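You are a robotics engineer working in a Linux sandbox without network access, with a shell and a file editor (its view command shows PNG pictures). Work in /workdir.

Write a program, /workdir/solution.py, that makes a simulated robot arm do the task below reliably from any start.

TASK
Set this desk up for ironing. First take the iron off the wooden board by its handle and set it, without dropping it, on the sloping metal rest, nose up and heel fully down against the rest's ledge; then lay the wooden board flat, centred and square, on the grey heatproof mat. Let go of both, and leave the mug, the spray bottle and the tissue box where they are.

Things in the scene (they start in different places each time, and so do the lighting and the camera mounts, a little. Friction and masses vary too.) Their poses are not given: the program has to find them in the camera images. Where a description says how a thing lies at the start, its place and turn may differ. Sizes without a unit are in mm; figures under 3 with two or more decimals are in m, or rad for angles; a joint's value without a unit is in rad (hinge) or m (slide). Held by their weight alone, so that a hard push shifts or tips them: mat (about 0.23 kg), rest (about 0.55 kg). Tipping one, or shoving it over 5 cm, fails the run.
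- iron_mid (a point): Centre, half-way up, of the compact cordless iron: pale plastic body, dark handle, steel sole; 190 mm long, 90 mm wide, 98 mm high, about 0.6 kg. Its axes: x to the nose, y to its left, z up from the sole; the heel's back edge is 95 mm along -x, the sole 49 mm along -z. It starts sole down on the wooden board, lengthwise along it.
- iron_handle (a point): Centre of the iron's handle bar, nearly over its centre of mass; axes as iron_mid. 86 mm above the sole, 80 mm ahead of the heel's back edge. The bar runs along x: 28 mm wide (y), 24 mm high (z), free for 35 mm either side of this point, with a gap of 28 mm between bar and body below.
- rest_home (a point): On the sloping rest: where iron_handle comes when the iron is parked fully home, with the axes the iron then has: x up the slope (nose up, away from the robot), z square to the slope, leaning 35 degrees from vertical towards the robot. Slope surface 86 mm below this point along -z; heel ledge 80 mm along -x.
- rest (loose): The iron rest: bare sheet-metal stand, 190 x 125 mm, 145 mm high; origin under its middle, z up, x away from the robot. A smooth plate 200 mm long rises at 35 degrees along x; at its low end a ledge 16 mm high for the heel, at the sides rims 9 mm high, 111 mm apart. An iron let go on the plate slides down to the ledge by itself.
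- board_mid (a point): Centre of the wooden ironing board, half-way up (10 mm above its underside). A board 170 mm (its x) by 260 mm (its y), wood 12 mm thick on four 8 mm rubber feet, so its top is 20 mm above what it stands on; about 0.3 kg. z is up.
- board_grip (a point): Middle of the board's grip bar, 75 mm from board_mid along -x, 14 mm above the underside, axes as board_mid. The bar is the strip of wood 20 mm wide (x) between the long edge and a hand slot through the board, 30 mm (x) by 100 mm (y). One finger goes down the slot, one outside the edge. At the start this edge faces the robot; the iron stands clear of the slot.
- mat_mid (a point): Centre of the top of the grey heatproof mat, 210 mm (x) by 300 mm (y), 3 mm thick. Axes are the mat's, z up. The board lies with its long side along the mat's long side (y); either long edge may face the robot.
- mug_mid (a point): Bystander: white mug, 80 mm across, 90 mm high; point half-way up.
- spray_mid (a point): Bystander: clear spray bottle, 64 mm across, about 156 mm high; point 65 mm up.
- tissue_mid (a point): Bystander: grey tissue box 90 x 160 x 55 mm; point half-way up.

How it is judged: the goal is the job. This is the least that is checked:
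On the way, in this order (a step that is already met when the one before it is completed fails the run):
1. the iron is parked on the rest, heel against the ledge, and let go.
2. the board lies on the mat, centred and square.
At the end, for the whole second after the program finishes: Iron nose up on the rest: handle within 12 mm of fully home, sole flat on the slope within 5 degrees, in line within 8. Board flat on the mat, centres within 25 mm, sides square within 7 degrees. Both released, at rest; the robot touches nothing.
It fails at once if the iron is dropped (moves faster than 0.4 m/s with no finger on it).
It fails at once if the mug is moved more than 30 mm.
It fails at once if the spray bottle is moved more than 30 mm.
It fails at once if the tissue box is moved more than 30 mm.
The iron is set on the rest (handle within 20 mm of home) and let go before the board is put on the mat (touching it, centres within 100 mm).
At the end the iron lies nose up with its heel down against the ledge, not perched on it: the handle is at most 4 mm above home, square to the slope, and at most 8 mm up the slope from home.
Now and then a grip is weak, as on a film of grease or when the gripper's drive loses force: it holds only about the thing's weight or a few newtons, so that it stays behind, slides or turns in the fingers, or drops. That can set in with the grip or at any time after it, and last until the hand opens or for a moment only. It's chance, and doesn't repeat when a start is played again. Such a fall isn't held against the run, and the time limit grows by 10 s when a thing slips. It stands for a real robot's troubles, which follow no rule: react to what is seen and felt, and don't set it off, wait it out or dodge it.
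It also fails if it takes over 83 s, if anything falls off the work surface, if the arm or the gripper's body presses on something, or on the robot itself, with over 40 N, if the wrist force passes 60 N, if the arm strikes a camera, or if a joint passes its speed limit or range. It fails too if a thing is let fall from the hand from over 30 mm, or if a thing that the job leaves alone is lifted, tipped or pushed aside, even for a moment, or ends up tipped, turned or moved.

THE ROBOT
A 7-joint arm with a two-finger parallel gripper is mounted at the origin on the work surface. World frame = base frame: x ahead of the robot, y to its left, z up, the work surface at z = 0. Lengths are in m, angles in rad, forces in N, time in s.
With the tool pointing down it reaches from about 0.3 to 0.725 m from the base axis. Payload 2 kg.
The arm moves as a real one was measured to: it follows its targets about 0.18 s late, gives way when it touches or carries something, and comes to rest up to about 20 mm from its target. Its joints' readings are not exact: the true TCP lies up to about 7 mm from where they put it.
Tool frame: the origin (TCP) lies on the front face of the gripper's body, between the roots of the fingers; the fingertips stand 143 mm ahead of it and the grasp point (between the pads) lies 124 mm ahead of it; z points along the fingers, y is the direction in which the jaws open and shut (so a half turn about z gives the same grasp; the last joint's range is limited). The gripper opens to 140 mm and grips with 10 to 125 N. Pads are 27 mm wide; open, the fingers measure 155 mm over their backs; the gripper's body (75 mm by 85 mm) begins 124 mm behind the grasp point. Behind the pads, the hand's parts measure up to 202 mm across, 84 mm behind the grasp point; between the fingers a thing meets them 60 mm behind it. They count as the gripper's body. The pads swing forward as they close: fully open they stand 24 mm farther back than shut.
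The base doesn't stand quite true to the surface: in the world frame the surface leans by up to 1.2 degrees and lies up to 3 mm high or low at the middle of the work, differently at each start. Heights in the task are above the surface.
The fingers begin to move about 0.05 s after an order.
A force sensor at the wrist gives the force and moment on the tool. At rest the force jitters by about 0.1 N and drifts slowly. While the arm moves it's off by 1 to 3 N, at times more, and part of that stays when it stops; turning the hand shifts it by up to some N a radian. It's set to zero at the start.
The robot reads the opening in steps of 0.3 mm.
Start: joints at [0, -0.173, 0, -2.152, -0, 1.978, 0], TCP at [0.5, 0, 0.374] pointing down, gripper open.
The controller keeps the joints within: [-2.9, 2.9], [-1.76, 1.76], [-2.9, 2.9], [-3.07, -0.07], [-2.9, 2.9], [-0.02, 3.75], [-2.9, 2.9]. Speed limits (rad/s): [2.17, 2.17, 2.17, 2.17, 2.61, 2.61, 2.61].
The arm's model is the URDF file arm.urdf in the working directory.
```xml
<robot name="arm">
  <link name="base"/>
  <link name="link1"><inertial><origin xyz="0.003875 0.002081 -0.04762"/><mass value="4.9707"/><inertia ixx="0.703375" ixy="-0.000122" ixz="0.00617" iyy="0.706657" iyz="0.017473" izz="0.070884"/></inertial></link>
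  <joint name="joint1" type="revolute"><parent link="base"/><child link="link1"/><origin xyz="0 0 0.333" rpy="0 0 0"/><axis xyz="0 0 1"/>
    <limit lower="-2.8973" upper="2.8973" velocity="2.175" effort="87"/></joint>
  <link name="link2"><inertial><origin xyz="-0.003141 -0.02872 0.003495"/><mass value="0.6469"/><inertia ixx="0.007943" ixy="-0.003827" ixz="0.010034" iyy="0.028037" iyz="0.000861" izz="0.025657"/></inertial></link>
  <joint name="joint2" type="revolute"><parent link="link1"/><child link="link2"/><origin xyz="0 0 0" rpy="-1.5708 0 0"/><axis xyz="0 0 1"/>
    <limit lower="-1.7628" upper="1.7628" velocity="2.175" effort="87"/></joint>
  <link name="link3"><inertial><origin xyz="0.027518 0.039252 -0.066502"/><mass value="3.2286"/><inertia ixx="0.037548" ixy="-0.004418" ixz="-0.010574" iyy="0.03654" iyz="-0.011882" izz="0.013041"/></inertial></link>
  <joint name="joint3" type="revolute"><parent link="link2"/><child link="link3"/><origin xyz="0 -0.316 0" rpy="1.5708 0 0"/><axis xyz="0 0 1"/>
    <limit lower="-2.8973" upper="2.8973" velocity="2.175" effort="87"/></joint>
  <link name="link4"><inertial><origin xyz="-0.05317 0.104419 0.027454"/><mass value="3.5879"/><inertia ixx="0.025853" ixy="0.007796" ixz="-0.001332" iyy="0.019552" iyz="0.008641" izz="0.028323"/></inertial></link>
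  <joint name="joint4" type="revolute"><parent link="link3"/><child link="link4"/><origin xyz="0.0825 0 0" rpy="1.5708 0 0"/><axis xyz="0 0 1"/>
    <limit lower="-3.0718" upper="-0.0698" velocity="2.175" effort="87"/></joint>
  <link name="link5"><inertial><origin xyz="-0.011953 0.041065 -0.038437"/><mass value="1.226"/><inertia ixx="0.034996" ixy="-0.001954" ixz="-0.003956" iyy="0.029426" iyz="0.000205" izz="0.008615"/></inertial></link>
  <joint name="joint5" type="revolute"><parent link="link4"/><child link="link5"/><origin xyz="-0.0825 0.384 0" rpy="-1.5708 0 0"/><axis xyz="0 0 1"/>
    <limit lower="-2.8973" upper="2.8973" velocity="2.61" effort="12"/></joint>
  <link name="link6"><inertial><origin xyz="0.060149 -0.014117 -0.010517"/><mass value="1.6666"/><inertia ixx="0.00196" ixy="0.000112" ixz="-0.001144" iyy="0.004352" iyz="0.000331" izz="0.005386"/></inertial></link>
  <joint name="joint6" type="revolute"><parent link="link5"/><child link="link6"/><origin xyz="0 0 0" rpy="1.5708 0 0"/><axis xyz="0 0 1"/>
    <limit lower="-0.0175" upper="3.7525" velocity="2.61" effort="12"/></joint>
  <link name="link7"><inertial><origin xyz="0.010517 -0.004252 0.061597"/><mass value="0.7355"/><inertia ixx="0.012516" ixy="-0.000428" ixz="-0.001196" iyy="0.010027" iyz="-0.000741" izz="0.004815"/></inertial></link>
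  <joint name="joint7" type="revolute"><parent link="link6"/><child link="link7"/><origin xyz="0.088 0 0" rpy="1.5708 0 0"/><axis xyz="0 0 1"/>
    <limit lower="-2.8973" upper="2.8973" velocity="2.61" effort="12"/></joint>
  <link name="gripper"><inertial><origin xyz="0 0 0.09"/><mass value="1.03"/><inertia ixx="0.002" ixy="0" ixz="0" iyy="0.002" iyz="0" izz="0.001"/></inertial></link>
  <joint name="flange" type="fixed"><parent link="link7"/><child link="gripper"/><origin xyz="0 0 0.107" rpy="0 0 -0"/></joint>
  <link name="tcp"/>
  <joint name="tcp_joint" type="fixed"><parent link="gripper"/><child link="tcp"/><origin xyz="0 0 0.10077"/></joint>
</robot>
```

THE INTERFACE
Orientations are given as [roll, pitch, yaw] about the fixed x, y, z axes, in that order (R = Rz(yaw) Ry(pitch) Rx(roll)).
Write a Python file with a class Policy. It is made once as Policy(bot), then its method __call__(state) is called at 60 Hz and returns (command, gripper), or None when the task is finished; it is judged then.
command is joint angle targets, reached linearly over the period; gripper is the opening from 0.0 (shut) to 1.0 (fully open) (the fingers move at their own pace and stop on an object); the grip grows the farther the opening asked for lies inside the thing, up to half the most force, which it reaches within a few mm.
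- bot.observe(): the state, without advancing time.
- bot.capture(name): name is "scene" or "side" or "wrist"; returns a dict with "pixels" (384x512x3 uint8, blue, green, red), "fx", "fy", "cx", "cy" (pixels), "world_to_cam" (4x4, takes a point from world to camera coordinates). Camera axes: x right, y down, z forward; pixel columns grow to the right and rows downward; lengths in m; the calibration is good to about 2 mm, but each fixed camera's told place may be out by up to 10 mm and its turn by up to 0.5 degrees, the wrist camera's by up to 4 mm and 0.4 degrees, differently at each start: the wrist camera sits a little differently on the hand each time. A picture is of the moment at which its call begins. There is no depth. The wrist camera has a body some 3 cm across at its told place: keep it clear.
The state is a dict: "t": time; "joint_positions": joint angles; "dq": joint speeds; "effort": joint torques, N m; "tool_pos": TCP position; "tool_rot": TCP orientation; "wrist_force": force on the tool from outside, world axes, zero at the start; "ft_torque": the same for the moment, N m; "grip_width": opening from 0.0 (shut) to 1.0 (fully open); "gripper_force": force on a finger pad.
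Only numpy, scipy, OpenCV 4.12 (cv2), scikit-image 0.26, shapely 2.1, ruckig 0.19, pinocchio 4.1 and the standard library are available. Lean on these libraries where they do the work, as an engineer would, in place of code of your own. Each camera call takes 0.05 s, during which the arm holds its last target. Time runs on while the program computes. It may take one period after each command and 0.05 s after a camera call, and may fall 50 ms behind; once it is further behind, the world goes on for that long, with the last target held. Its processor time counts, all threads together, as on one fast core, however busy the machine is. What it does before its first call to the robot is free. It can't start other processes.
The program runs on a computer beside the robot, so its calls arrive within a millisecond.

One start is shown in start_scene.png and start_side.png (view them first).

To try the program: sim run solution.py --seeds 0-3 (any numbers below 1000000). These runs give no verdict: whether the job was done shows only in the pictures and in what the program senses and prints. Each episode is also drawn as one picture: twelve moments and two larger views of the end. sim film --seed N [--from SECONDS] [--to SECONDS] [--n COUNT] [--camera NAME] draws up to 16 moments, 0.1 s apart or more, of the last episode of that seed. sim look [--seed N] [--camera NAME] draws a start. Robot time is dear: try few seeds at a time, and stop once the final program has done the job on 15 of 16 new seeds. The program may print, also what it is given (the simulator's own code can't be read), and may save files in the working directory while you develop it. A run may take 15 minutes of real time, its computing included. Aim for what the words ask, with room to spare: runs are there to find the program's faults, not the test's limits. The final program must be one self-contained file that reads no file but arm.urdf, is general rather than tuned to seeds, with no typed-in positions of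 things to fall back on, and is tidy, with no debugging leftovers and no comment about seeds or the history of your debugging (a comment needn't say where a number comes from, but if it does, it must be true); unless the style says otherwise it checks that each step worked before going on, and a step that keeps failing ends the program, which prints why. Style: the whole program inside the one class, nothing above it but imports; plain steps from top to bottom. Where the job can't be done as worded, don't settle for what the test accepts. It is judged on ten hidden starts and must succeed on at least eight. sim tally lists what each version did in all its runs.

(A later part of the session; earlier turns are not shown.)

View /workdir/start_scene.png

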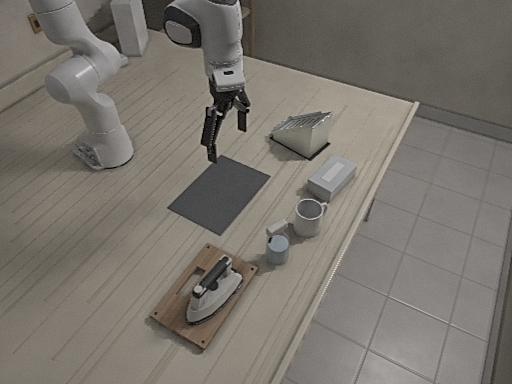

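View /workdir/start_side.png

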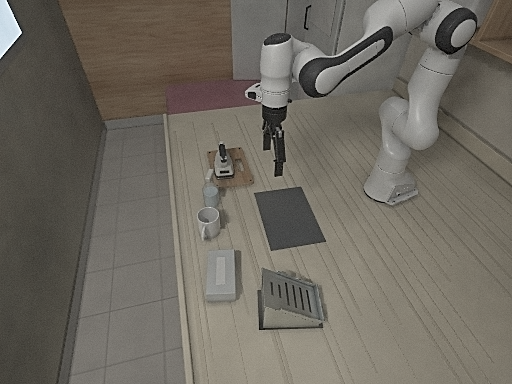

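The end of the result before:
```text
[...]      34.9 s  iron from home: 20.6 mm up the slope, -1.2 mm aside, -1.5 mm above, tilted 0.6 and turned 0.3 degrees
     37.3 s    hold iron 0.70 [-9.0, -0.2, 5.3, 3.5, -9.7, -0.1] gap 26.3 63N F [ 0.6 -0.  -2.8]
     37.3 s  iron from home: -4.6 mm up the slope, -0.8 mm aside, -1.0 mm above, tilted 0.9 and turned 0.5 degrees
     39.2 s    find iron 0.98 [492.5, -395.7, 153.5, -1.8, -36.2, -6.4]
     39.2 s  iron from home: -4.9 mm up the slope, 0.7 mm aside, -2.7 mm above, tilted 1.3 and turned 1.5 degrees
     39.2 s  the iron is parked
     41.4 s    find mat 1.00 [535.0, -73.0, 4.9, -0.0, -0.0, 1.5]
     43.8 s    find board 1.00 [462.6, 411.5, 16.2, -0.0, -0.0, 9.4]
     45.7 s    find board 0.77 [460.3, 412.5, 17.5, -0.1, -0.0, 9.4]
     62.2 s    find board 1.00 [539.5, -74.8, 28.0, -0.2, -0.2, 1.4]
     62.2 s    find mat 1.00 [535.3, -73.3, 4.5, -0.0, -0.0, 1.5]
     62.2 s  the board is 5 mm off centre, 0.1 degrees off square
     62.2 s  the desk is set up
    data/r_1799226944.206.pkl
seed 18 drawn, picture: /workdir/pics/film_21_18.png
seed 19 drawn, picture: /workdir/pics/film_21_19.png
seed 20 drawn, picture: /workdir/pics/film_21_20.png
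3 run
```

```bash
cd /workdir; cat solution.py; awk 'length>100{print FILENAME": "FNR}' solution.py
```

```text
from collections import deque
from itertools import product

import cv2
import numpy as np
import pinocchio as pin
from scipy.ndimage import convolve1d


class Policy:
    """Parks the iron on its rest, then lays the board on the mat.

    Things are found by fitting edge models to wrist pictures and are set down by touch.
    Poses are 4x4 matrices, lengths are in m. The frames are:
      hand   at the grasp point, jaws along y, z up the fingers towards the wrist
      iron   at the middle of the handle, x to the nose, z up from the sole
      rest   on the surface below the foot of the ledge, x away from the robot, z up
      board  at the middle of its top, grip bar towards -x
      mat    at the middle of its top, long side along y
    The steps are generators that yield once per control period. A step that fails raises
    RuntimeError.
    """

    RATE = 60
    TRIES = 4
    UP = np.array([0.0, 0.0, 1.0])

    # The arm follows late and stops short, so a PI loop compares it with a delayed reference.
    LAG_PERIODS = 14
    GAIN_P, GAIN_I = 0.6, 2.5
    JOINT_SPEED = np.array([1.2, 0.75, 1.2, 0.75, 1.4, 1.4, 1.5])
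    MAX_TWIST = 2.78          # hand yaw from the arm's heading, within the last joint's range
    MAX_FORCE = 25.0
    FULL_OPENING = 0.140
    EMPTY_GAP = 0.008         # fingers closer than this hold nothing

    SLOPE = np.radians(35)
    LEDGE_HEIGHT = 0.031
    SLOTS = 0.028 + 0.028 * np.arange(6)  # in the rest's plate, up the slope from the ledge
    HEEL, SOLE = 0.080, 0.086  # behind and below the middle of the handle
    LEAN = np.radians(15)     # hand leans to the iron's nose, so it tilts less at the rest
    HANDLE_WIDTH, BAR_WIDTH = 0.028, 0.020
    BOARD_TOP, BAR_OFFSET = 0.020, 0.075
    FINGERTIP = 0.019         # beyond the grasp point
    CLEAR_HEIGHT = 0.26       # of the grasp point, for an empty hand to pass over everything
    VIEW_REACH = 0.66         # farthest from the base that the hand goes to take a picture

    # Standard deviations (x, y, z, roll, pitch, yaw) by which a fit may leave its guess.
    LEVEL = np.array([0.03, 0.03, 0.01, 0.002, 0.002, 0.2])
    LOOSE = np.array([0.03, 0.03, 0.02, 0.03, 0.1, 0.2])
    # Share of a model's edge points that must be found. The fingers hide part of a held thing.
    GOOD_MATCH = {"mat": 0.55, "board": 0.55, "rest": 0.6, "iron": 0.62}
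    GOOD_MATCH_HELD = {"board": 0.33, "iron": 0.42}
    SURE_MATCH = 0.93

    def __init__(self, bot):
        self.bot = bot
        self.arm = pin.buildModelFromUrdf("arm.urdf")
        self.arm_data = self.arm.createData()
        self.tcp = self.arm.getFrameId("tcp")
        self.tcp_to_hand = self.pose(z=0.124, roll=np.pi)
        self.rest_to_ledge = self.pose(z=self.LEDGE_HEIGHT, pitch=-self.SLOPE)
        self.rest_to_home = self.rest_to_ledge @ self.pose(x=self.HEEL, z=self.SOLE)
        self.models = self.edge_models()

        self.state = bot.observe()
        self.reference = np.array(self.state["joint_positions"])
        self.past_references = deque([self.reference] * self.LAG_PERIODS, self.LAG_PERIODS)
        self.last_time = self.state["t"]
        self.forces = deque(maxlen=8)
        self.integral = np.zeros(7)
        self.integrating = True
        self.opening = self.FULL_OPENING
        self.held = None          # name of the thing in the fingers
        self.held_width = None    # gap at which they gripped it, while the grip is watched
        self.in_hand = None       # its pose in the hand frame, now and when gripped
        self.as_gripped = None
        self.next_glance = 0.0
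        self.needs_firm_grip = True
        self.way_back = []        # places that lead to where it can safely be put down
        self.rest_measured = False
        self.seen = {}            # latest pose of each thing
        self.steps = self.job()

    def __call__(self, state):
        self.state = state
        self.forces.append(state["wrist_force"])
        try:
            next(self.steps)
        except StopIteration:
            return None
        except RuntimeError as why:
            self.say(f"stopping: {why}")
            return None
        periods = max(1, round((self.state["t"] - self.last_time) * self.RATE))
        self.last_time = self.state["t"]
        self.past_references.extend(np.linspace(self.past_references[-1], self.reference,
                                                periods + 1)[1:])
        error = self.past_references[0] - self.state["joint_positions"]
        if self.integrating:
            self.integral = np.clip(self.integral + self.GAIN_I * error / self.RATE, -0.15, 0.15)
        command = self.reference + self.GAIN_P * error + self.integral
        command = np.clip(command, self.arm.lowerPositionLimit + 0.03,
                          self.arm.upperPositionLimit - 0.03)
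        return command, self.opening / self.FULL_OPENING

    # ------------------------------------------------------------------ the job

    def job(self):
        yield from self.survey("mat", "board", "rest")
        if not self.find("iron", self.shoot()):
            self.seen["iron"] = self.seen["board"] @ self.pose(z=self.SOLE, yaw=self.quarter_turn())
        yield from self.persist("park the iron", self.park_iron)
        self.say("the iron is parked")
        yield from self.persist("lay the board on the mat", self.lay_board)
        self.say("the desk is set up")

    def persist(self, what, step):
        for _ in range(self.TRIES):
            try:
                return (yield from step())
            except RuntimeError as why:
                self.say(f"a try to {what} failed: {why}")
            yield from self.recover()
        raise RuntimeError(f"could not {what} in {self.TRIES} tries")

    # ------------------------------------------------------------------ the iron

    def park_iron(self):
        # The hand looks at the rest in the attitude it will park in, so camera errors cancel.
        # After a slip the iron may be lying on the rest and hiding it, perhaps even at home.
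        if not self.rest_measured:
            yield from self.go_to_view(self.home() @ self.pose(0.08, 0, 0.09, pitch=self.LEAN))
            self.rest_measured = self.find("rest", self.shoot(), self.seen["rest"])
        if self.rest_measured:
            yield from self.locate("iron", yaw=self.yaw(self.seen["iron"]))
        elif not self.find("iron", self.shoot(), self.home()):
            raise RuntimeError("cannot make out the rest from close by")
        if self.on_rest() and self.parked():
            return
        yield from self.grip_iron()
        yield from self.bring_iron_over_rest()
        yield from self.seat_iron()

    def grip_iron(self):
        # Gripping ahead of the middle lessens the twist on the pads once the nose is raised.
        grip = self.pose(x=0.015, z=-0.005, pitch=self.lean(self.seen["iron"]))
        self.opening = 0.070
        yield from self.move(self.seen["iron"] @ self.pose(z=0.075) @ grip)
        yield from self.wait(0.3)
        if not self.find("iron", self.shoot(), self.seen["iron"]):
            raise RuntimeError("lost sight of the iron")
        iron = self.seen["iron"]
        yield from self.move(iron @ self.pose(z=0.04) @ grip, iron @ grip, speed=0.08, limit=10)
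        yield from self.wait(0.3)
        yield from self.grip("iron", self.HANDLE_WIDTH, np.linalg.inv(grip))

    def bring_iron_over_rest(self):
        # The iron travels low, over the mat's near half, and comes onto the rest from the side.
        home, mat, on_rest = self.home(), self.seen["mat"], self.on_rest()
        hover = self.pose(x=0.016, z=0.035)
        aside = self.pose(y=np.copysign(0.15, (np.linalg.inv(home) @ mat)[1, 3]))
        over_mat = self.pose(mat[0, 3] - 0.05, mat[1, 3], mat[2, 3] + self.SOLE + 0.06,
                             yaw=self.yaw(home))
        off_rest = [self.shifted(home @ hover, z=0.05),
                    self.shifted(home @ hover @ aside, z=0.05), over_mat]

        # Lift it.
        lifted = self.seen["iron"] @ self.pose(z=0.04)
        self.way_back = off_rest if on_rest else []
        yield from self.carry(lifted, speed=0.1)
        yield from self.wait(0.2)
        self.check_hold()

        # Draw it in towards the robot, away from the bystanders, before it is turned.
        if not on_rest:
            drawn_in = self.shifted(lifted, x=min(0.0, over_mat[0, 3] - lifted[0, 3]))
            self.way_back = [over_mat]
            yield from self.carry(drawn_in, over_mat, home @ hover @ aside)
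            self.check_hold()

        # If the iron was hiding the rest, it may also have shifted it: measure it afresh.
        self.way_back = off_rest
        if not self.rest_measured:
            yield from self.carry(home @ aside @ self.pose(x=0.11, z=0.07))
            yield from self.wait(0.3)
            if not self.find("rest", self.shoot(), self.seen["rest"]):
                raise RuntimeError("cannot make out the rest past the iron")

        # From here on, a grip that weakens is best met by carrying on and setting it down.
        self.rest_measured = self.needs_firm_grip = False
        yield from self.carry(self.home() @ hover, speed=0.18)
        yield from self.wait(0.25)
        self.check_hold()

    def seat_iron(self):
        # Lower the sole onto the plate.
        home = self.home()
        yield from self.carry(home @ self.pose(x=0.016, z=0.013), speed=0.06)
        yield from self.wait(0.4)
        yield from self.touch(-home[:3, 2], 0.025, force=3.5)
        if not (self.measure_hold() and self.parked(up_slope=0.03)):
            raise RuntimeError("the sole is not down on the plate")

        # Slide the heel down to the ledge.
        yield from self.touch(-home[:3, 0], 0.030, force=3.5)
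        if not (self.measure_hold() and self.parked()):
            raise RuntimeError("the heel is not against the ledge")

        # Let go and see that it has stayed.
        yield from self.let_go()
        yield from self.wait(0.3)
        if not (self.find("iron", self.shoot(), home) and self.parked()):
            raise RuntimeError("the iron is not home after letting go")

    def home(self):
        return self.seen["rest"] @ self.rest_to_home

    def on_rest(self):
        """Whether the iron, as last seen, is anywhere on the rest."""
        off = np.linalg.inv(self.home()) @ self.seen["iron"]
        return np.all(np.abs(off[:3, 3]) < (0.12, 0.07, 0.07))

    def parked(self, up_slope=0.007):
        """Whether the iron, as last seen, lies flat between the rims and near the ledge."""
        off = np.linalg.inv(self.home()) @ self.seen["iron"]
        x, y, z = off[:3, 3]
        tilt, skew = np.degrees([np.arccos(min(off[2, 2], 1.0)), abs(self.yaw(off))])
        self.say(f"iron from home: {1000 * x:.1f} mm up the slope, {1000 * y:.1f} mm aside, "
                 f"{1000 * z:.1f} mm above, tilted {tilt:.1f} and turned {skew:.1f} degrees")
        return (-0.012 < x < up_slope and abs(y) < 0.010 and -0.009 < z < 0.006
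                and tilt < 4 and skew < 6)

    def lean(self, iron):
        """The hand leans less where leaning would carry the wrist out of reach."""
        spare_reach = 0.715 - np.hypot(iron[0, 3], iron[1, 3])
        wrist_lever = 0.33 * max(np.cos(self.twist(iron)), 0.01)
        return np.clip(spare_reach / wrist_lever, 0.0, self.LEAN)

    # ------------------------------------------------------------------ the board

    def lay_board(self):
        turn = self.quarter_turn()
        yield from self.locate("mat", yaw=self.yaw(self.seen["mat"]) + turn)
        yield from self.locate("board", yaw=self.yaw(self.seen["board"]) + turn)
        yield from self.grip_board(turn)
        yield from self.set_board_on_mat()
        yield from self.check_board(turn)

    def grip_board(self, turn):
        # Line up over the grip bar, and correct that from a closer picture if it is clear.
        grip = self.pose(x=-self.BAR_OFFSET, z=self.FINGERTIP - self.BOARD_TOP, yaw=turn)
        self.opening = 0.043
        yield from self.move(self.seen["board"] @ self.pose(z=0.12) @ grip,
                             self.seen["board"] @ self.pose(z=0.06) @ grip)
        yield from self.wait(0.3)
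        self.find("board", self.shoot(), self.seen["board"])
        board = self.seen["board"]
        yield from self.move(board @ self.pose(z=0.03) @ grip, speed=0.06)
        yield from self.wait(0.4)

        # One finger goes down the slot, one outside the edge, until they feel the surface.
        felt = yield from self.touch(-self.UP, 0.045, force=4.0, speed=0.022)
        floor = self.hand()[2, 3]
        if not felt or floor > (board @ grip)[2, 3] + 0.011:
            raise RuntimeError("the fingers did not get down beside the grip bar")
        yield from self.creep(self.UP, 0.015, 0.02, lambda: self.hand()[2, 3] > floor + 0.0015)
        yield from self.grip("board", self.BAR_WIDTH, np.linalg.inv(self.hand()) @ board)

    def set_board_on_mat(self):
        # Lift it.
        board, laid = self.seen["board"], self.seen["mat"] @ self.pose(z=self.BOARD_TOP)
        lifted, above = self.shifted(board, z=0.03), self.shifted(laid, z=0.03)
        yield from self.carry(lifted, speed=0.08)
        yield from self.wait(0.2)
        self.check_hold()

        # Square it while drawing it in, away from the bystanders, then bring it over the mat.
        drawn_in = self.pose(min(board[0, 3], laid[0, 3]) - 0.03, board[1, 3],
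                             max(lifted[2, 3], above[2, 3]), yaw=self.yaw(laid))
        yield from self.carry(drawn_in, above, speed=0.18)
        self.check_hold()

        # Lower it until the mat takes its weight, and let go.
        self.needs_firm_grip = False
        yield from self.carry(self.shifted(laid, z=0.014), speed=0.06)
        yield from self.wait(0.4)
        if not (yield from self.touch(-self.UP, 0.035, force=4.5)):
            raise RuntimeError("the board did not come down on the mat")
        self.measure_hold()
        yield from self.let_go()

    def check_board(self, turn):
        yield from self.locate("board", yaw=self.yaw(self.seen["mat"]) + turn)
        if not self.find("mat", self.shoot(), self.seen["mat"]):
            raise RuntimeError("cannot see the mat round the board")
        off = np.linalg.inv(self.seen["mat"]) @ self.seen["board"]
        distance, skew = np.hypot(off[0, 3], off[1, 3]), abs(np.degrees(self.yaw(off)))
        self.say(f"the board is {1000 * distance:.0f} mm off centre, {skew:.1f} degrees off square")
        if distance > 0.012 or skew > 3.5:
            raise RuntimeError("the board is not centred and square")

    def quarter_turn(self):
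        """The yaw from the board's x to its long side that twists the wrist least."""
        return np.copysign(np.pi / 2, -self.twist(self.seen["board"]))

    # ------------------------------------------------------------------ handling

    def grip(self, name, width, in_hand):
        """Close gently on a thing that should sit in the hand at the given pose."""
< truncated lines 311-446 >
... slipping out of the fingers")
        if self.held_width and self.needs_firm_grip:
            if self.state["gripper_force"] < 30:
                raise RuntimeError(f"the grip on the {self.held} has gone weak")
            if self.state["t"] > self.next_glance:
                self.glance()
        if np.linalg.norm(self.force()) > limit:
            self.stay()
            self.integral /= 2
            self.forces.clear()
            raise RuntimeError("the hand has run into something")

    def stay(self):
        """Make the arm's present place its reference."""
        self.reference = np.array(self.state["joint_positions"])
        self.past_references.extend([self.reference] * self.LAG_PERIODS)

    def force(self):
        return np.sum(self.forces, axis=0) / self.forces.maxlen

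    def plan(self, poses, speed, ramp):
        """Joint references, one per period, within the hand's and the joints' speeds."""
        joints, times = [self.reference], [0.0]
        start = self.coordinates(self.hand(self.reference))
        for end in map(self.coordinates, poses):
            length = np.linalg.norm(end[:3] - start[:3])
            count = 1 + int(max(length / 0.02, np.abs(end[3:] - start[3:]).max() / 0.08))
            for point in np.linspace(start, end, count + 1)[1:]:
                joints.append(self.solve(self.pose(*point), joints[-1]))
                turn_time = np.max(np.abs(joints[-1] - joints[-2]) / self.JOINT_SPEED)
                times.append(times[-1] + max(length / count / speed, turn_time))
            start = end
        clock = np.arange(-ramp / 2, times[-1] + ramp / 2 + 1 / self.RATE, 1 / self.RATE)
        path = np.column_stack([np.interp(clock, times, q) for q in np.transpose(joints)])
        window = np.hanning(2 * round(ramp * self.RATE / 2) + 1)
        return convolve1d(path, window / window.sum(), axis=0, mode="nearest")

    def solve(self, goal, joints):
        """Inverse kinematics near the given joints, keeping the third joint as it is."""
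        goal = goal @ np.linalg.inv(self.tcp_to_hand)
        joints, free = joints.copy(), [0, 1, 3, 4, 5, 6]
        for _ in range(20):
            tcp = self.hand(joints) @ np.linalg.inv(self.tcp_to_hand)
            error = np.r_[goal[:3, 3] - tcp[:3, 3], pin.log3(goal[:3, :3] @ tcp[:3, :3].T)]
            if np.abs(error).max() < 1e-4:
                if np.all((joints > self.arm.lowerPositionLimit + 0.03)
                          & (joints < self.arm.upperPositionLimit - 0.03)):
                    return joints
                break
            jacobian = pin.computeFrameJacobian(self.arm, self.arm_data, joints, self.tcp,
                                                pin.LOCAL_WORLD_ALIGNED)[:, free]
            joints[free] += np.clip(np.linalg.lstsq(jacobian, error, rcond=1e-3)[0], -0.2, 0.2)
        raise RuntimeError(f"{np.round(goal[:3, 3], 2)} is out of reach")

    def hand(self, joints=None):
        joints = np.asarray(self.state["joint_positions"] if joints is None else joints)
        pin.framesForwardKinematics(self.arm, self.arm_data, joints)
        return self.arm_data.oMf[self.tcp].homogeneous @ self.tcp_to_hand

    def coordinates(self, pose):
        """x, y, z, roll, pitch, yaw, with the yaw unwrapped the way the wrist can turn."""
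        roll, pitch, _ = pin.rpy.matrixToRpy(pose[:3, :3])
        twist = np.clip(self.twist(pose), -self.MAX_TWIST, self.MAX_TWIST)
        return np.r_[pose[:3, 3], roll, pitch, np.arctan2(pose[1, 3], pose[0, 3]) + twist]

    def twist(self, pose):
        """A pose's yaw from the heading in which the arm reaches it."""
        return (self.yaw(pose) - np.arctan2(pose[1, 3], pose[0, 3]) + np.pi) % (2 * np.pi) - np.pi

    # ------------------------------------------------------------------ seeing

    def survey(self, *names):
        """Look over the desk from high up, then to either side, until all are found."""
        missing = names
        for roll in (0.0, 0.3, -0.3):
            yield from self.go_to_view(self.pose(0.54, 0.3 * roll, 0.50, roll, -0.12))
            shot = self.shoot()
            missing = [name for name in missing if not self.find(name, shot)]
            if not missing:
                return
        raise RuntimeError(f"cannot find the {' or the '.join(missing)}")

    def locate(self, name, yaw):
        """Measure a thing from above where it was last seen, searching if it is not there."""
        for searched in (False, True):
            x, y, z = self.seen[name][:3, 3]
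            height = max(self.CLEAR_HEIGHT, z + 0.13) if name == "iron" else 0.30
            view = self.pose(x, y, height, yaw=yaw) @ self.pose(x=0.04)
            view[:2, 3] *= min(1.0, self.VIEW_REACH / np.linalg.norm(view[:2, 3]))
            yield from self.go_to_view(view)
            if self.find(name, self.shoot(), self.seen[name]):
                return
            if not searched:
                yield from self.survey(name)
        raise RuntimeError(f"cannot make out the {name} from close by")

    def go_to_view(self, view):
        """Rise clear of everything first, if the view is not straight above."""
        hand = self.hand(self.reference)
        rise = min(self.CLEAR_HEIGHT, view[2, 3]) - hand[2, 3]
        yield from self.move(*([self.shifted(hand, z=rise)] if rise > 0.02 else []), view)
        yield from self.wait(0.3)

    def shoot(self):
        """A wrist picture: for each thing, a blend of colours in which its model is dark."""
        hand = self.hand(self.bot.observe()["joint_positions"])
        picture = self.bot.capture("wrist")
        self.state = self.bot.observe()
        pixels = cv2.GaussianBlur(picture["pixels"].astype(np.float32), (0, 0), 0.7)
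        blue, green, red = cv2.split(pixels)
        grey = (blue + green + red) / 3
        lens = np.array([[picture["fx"], 0, picture["cx"]],
                         [0, picture["fy"], picture["cy"]], [0, 0, 1]])
        return {"projection": lens @ np.asarray(picture["world_to_cam"])[:3], "hand": hand,
                "iron": grey, "rest": grey, "board": 3 * (green - red),
                "mat": red - blue + grey / 2}

    def find(self, name, shot, guess=None):
        """Fit the model at the guess and, if in doubt, all over the picture. Note a good fit."""
        starts = [] if guess is None else self.variations(name, guess)
        match, pose = self.best_fit(name, shot, starts)
        if match < self.SURE_MATCH:
            searched = self.best_fit(name, shot, self.guesses(name, shot))
            if searched[0] > match:
                match, pose = searched
        if match >= self.GOOD_MATCH[name]:
            self.seen[name] = pose
        return match >= self.GOOD_MATCH[name]

    def variations(self, name, pose):
        """The pose, followed for the iron by others into which it could have slipped."""
        if name == "iron":
            return [pose @ self.pose(x=x, z=z, pitch=pitch) for x, z, pitch in
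                    product((0, -0.015, 0.015), (0, -0.025), np.radians([0, -12, 12, 27]))]
        return [pose]

    def guesses(self, name, shot):
        """Poses suggested by dark patches the size of the thing or of a mark on it."""
        if name == "mat":
            return self.patches(shot, name, 0.003, (0.27, 0.33), (0.18, 0.24))
        if name == "board":
            return self.patches(shot, name, self.BOARD_TOP, (0.23, 0.30), (0.15, 0.21))
        if name == "rest":
            slots = [(self.rest_to_ledge @ self.pose(x=x))[:3, 3] for x in self.SLOTS[1:3]]
            return [patch @ self.pose(*-slot) for slot in slots for patch in
                    self.patches(shot, name, slot[2], (0.055, 0.085), (0.001, 0.014))]
        # The iron stands level, leans over the edge of something, or lies on the slope.
        return [patch @ self.pose(roll=roll, pitch=pitch, yaw=turn) @ self.pose(x=0.009, z=-0.010)
                for height, pitch, rolls in ((0.106, 0, (0, 0.3, -0.3)), (0.16, -self.SLOPE, (0,)))
                for patch in self.patches(shot, name, height, (0.07, 0.16), (0.018, 0.045))
                for roll in rolls for turn in (np.pi / 2, -np.pi / 2)]

    def patches(self, shot, name, height, lengths, widths):
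        """Level poses of dark oblongs at a height in reach: long side y, x away from the robot."""
        cell, corner, size = 0.002, np.array([0.15, -0.7]), (350, 700)
        plane = np.array([[cell, 0, corner[0]], [0, cell, corner[1]], [0, 0, height], [0, 0, 1]])
        image = shot[name]
        plan = cv2.warpPerspective(image, shot["projection"] @ plane, size, borderValue=1000,
                                   flags=cv2.INTER_LINEAR | cv2.WARP_INVERSE_MAP)
        found = []
        for level in np.linspace(*np.percentile(image[::4, ::4], [0.5, 99.5]), 18)[1:-1]:
            mask = (plan < level).astype(np.uint8)
            for outline in cv2.findContours(mask, cv2.RETR_LIST, cv2.CHAIN_APPROX_SIMPLE)[0]:
                centre, (a, b), angle = cv2.minAreaRect(outline)
                if not (lengths[0] < cell * max(a, b) < lengths[1]
                        and widths[0] < cell * min(a, b) < widths[1]):
                    continue
                x, y = corner + cell * np.array(centre)
                if all(np.hypot(x - other[0, 3], y - other[1, 3]) > 0.006 for other in found):
                    patch = self.pose(x, y, height, yaw=np.radians(angle + 90 * (a > b)))
                    found.append(patch @ self.pose(yaw=np.pi * (patch[0, 0] < 0)))
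        return found

    def best_fit(self, name, shot, starts):
        """Fit from each start, then once more from the best. Returns the match and the pose."""
        def best(fits):
            return max(fits, key=lambda fit: fit[0])

        if not starts:
            return 0.0, None
        fits = [self.fit(name, shot, start, (12, 10, 7, 5, 3, 2)) for start in starts]
        return best(self.fit(name, shot, start, (5, 4, 3, 2, 2))
                    for start in (starts[0], best(fits)[1]))

    def fit(self, name, shot, pose, reaches):
        """Pull a model onto the picture's edges. Returns the share matched and the pose."""
        points, tangents = self.models[name]
        spread = self.LOOSE if name == "iron" else self.LEVEL
        moved = np.zeros(6)
        for reach in reaches:
            # Project each edge point and the direction in which the picture should brighten.
            camera = shot["projection"] @ pose
            projected = points @ camera[:, :3].T + camera[:, 3]
            pixel = projected[:, :2] / projected[:, 2:]
            to_pixel = (camera[:2, :3] - pixel[:, :, None] * camera[2, :3]) / projected[:, 2:, None]
            along = np.einsum("nij,nj->ni", to_pixel, tangents)
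            normal = along[:, ::-1] * [-1, 1] / np.linalg.norm(along, axis=1, keepdims=True)

            # Find a near, steep rise along that direction, to a fraction of a pixel.
            offsets = np.arange(-reach - 1, reach + 1.1, 0.5)
            line = (pixel[:, None] + offsets[:, None] * normal[:, None]).astype(np.float32)
            profile = cv2.remap(shot[name], line, None, cv2.INTER_LINEAR, borderValue=np.nan)
            rise = np.nan_to_num(profile[:, 2:] - profile[:, :-2])
            nearness = np.exp(-1.0 * (offsets[2:-2] / reach) ** 2)
            crest = (rise[:, 1:-1] >= rise[:, :-2]) & (rise[:, 1:-1] > rise[:, 2:])
            best = 1 + np.argmax(crest * np.tanh(rise[:, 1:-1] / 15) * nearness, axis=1)
            before, peak, after = (rise[np.arange(len(rise)), best + k] for k in (-1, 0, 1))
            fraction = (after - before) / np.maximum(2 * peak - before - after, 1e-3) / 4
            miss = offsets[1 + best] + np.clip(fraction, -0.5, 0.5)
            edge = (peak > 5) & crest.any(axis=1)

            # Take a Gauss-Newton step that pays little heed to outliers.
            slope = np.einsum("ni,nij->nj", normal, to_pixel)
            jacobian = np.hstack([slope, np.cross(points, slope)])
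            step = np.zeros(6)
            for _ in range(3):
                weighted = jacobian.T * edge / (1 + ((miss - jacobian @ step) * 4 / reach) ** 2)
                step = np.linalg.solve(weighted @ jacobian + np.diag(spread ** -2),
                                       weighted @ miss - moved / spread ** 2)
            moved += step
            pose = pose @ pin.exp6(step).homogeneous
        return np.mean(edge & (np.abs(miss) < 1.0)), pose

    def edge_models(self):
        """For each thing, edge points and their directions, with the dark side on the left."""
        def edges(spacing, *lines):
            points, tangents = [], []
            for line in lines:
                for a, b in zip(np.array(line[:-1], float), np.array(line[1:], float)):
                    length = np.linalg.norm(b - a)
                    count = max(1, round(length / spacing))
                    points += [(a + (b - a) * (k + 0.5) / count) / 1000 for k in range(count)]
                    tangents += [(b - a) / length] * count
            return np.array(points), np.array(tangents)

        def oblong(x, half_x, half_y):
            return [(x + a * half_x, b * half_y, 0)
                    for a, b in ((1, 1), (-1, 1), (-1, -1), (1, -1), (1, 1))]

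        def both_sides(line):
            return line, [(x, -y, z) for x, y, z in reversed(line)]

        # The outlines are in mm.
        slots = [oblong(1000 * x, 3.6, 34.5 if k < 4 else 19.5) for k, x in enumerate(self.SLOTS)]
        points, tangents = edges(7, *slots)
        rotation, origin = self.rest_to_ledge[:3, :3], self.rest_to_ledge[:3, 3]
        skirt = [(x, y, -72) for x, y in ((-77, 0), (-77, 31), (-70, 38.5), (-40, 42), (10, 41.2),
                                          (35, 38), (58, 32.5), (87, 20), (103, 3))]
        handle = [(39, 13.5, 2), (-42, 13.5, 2)]
        tongue = [(-42, 13, 12), (-42, 8.5, 12), (-56, 8.5, 12), (-60.5, 4, 12), (-61, 0, 12)]
        cap = [(53.5 + 10.3 * np.cos(a), 10.3 * np.sin(a), 15) for a in np.linspace(4.2, 2.1, 6)]
        return {"mat": edges(10, oblong(0, 105, 150)),
                "board": edges(8, oblong(0, 85, 130)),
                "rest": (points @ rotation.T + origin, tangents @ rotation.T),
                "iron": edges(4, *both_sides(skirt), *both_sides(handle), *both_sides(tongue), cap)}

    # ------------------------------------------------------------------ small helpers

    @staticmethod
    def pose(x=0.0, y=0.0, z=0.0, roll=0.0, pitch=0.0, yaw=0.0):
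        return pin.SE3(pin.rpy.rpyToMatrix(roll, pitch, yaw), np.array([x, y, z], float)).homogeneous

    def shifted(self, pose, x=0.0, y=0.0, z=0.0):
        """The pose moved along the world's axes."""
        return self.pose(x, y, z) @ pose

    @staticmethod
    def yaw(pose):
        return np.arctan2(pose[1, 0], pose[0, 0])

    def say(self, text):
        print(f"{self.state['t']:5.1f} s  {text}")
solution.py: 706
```

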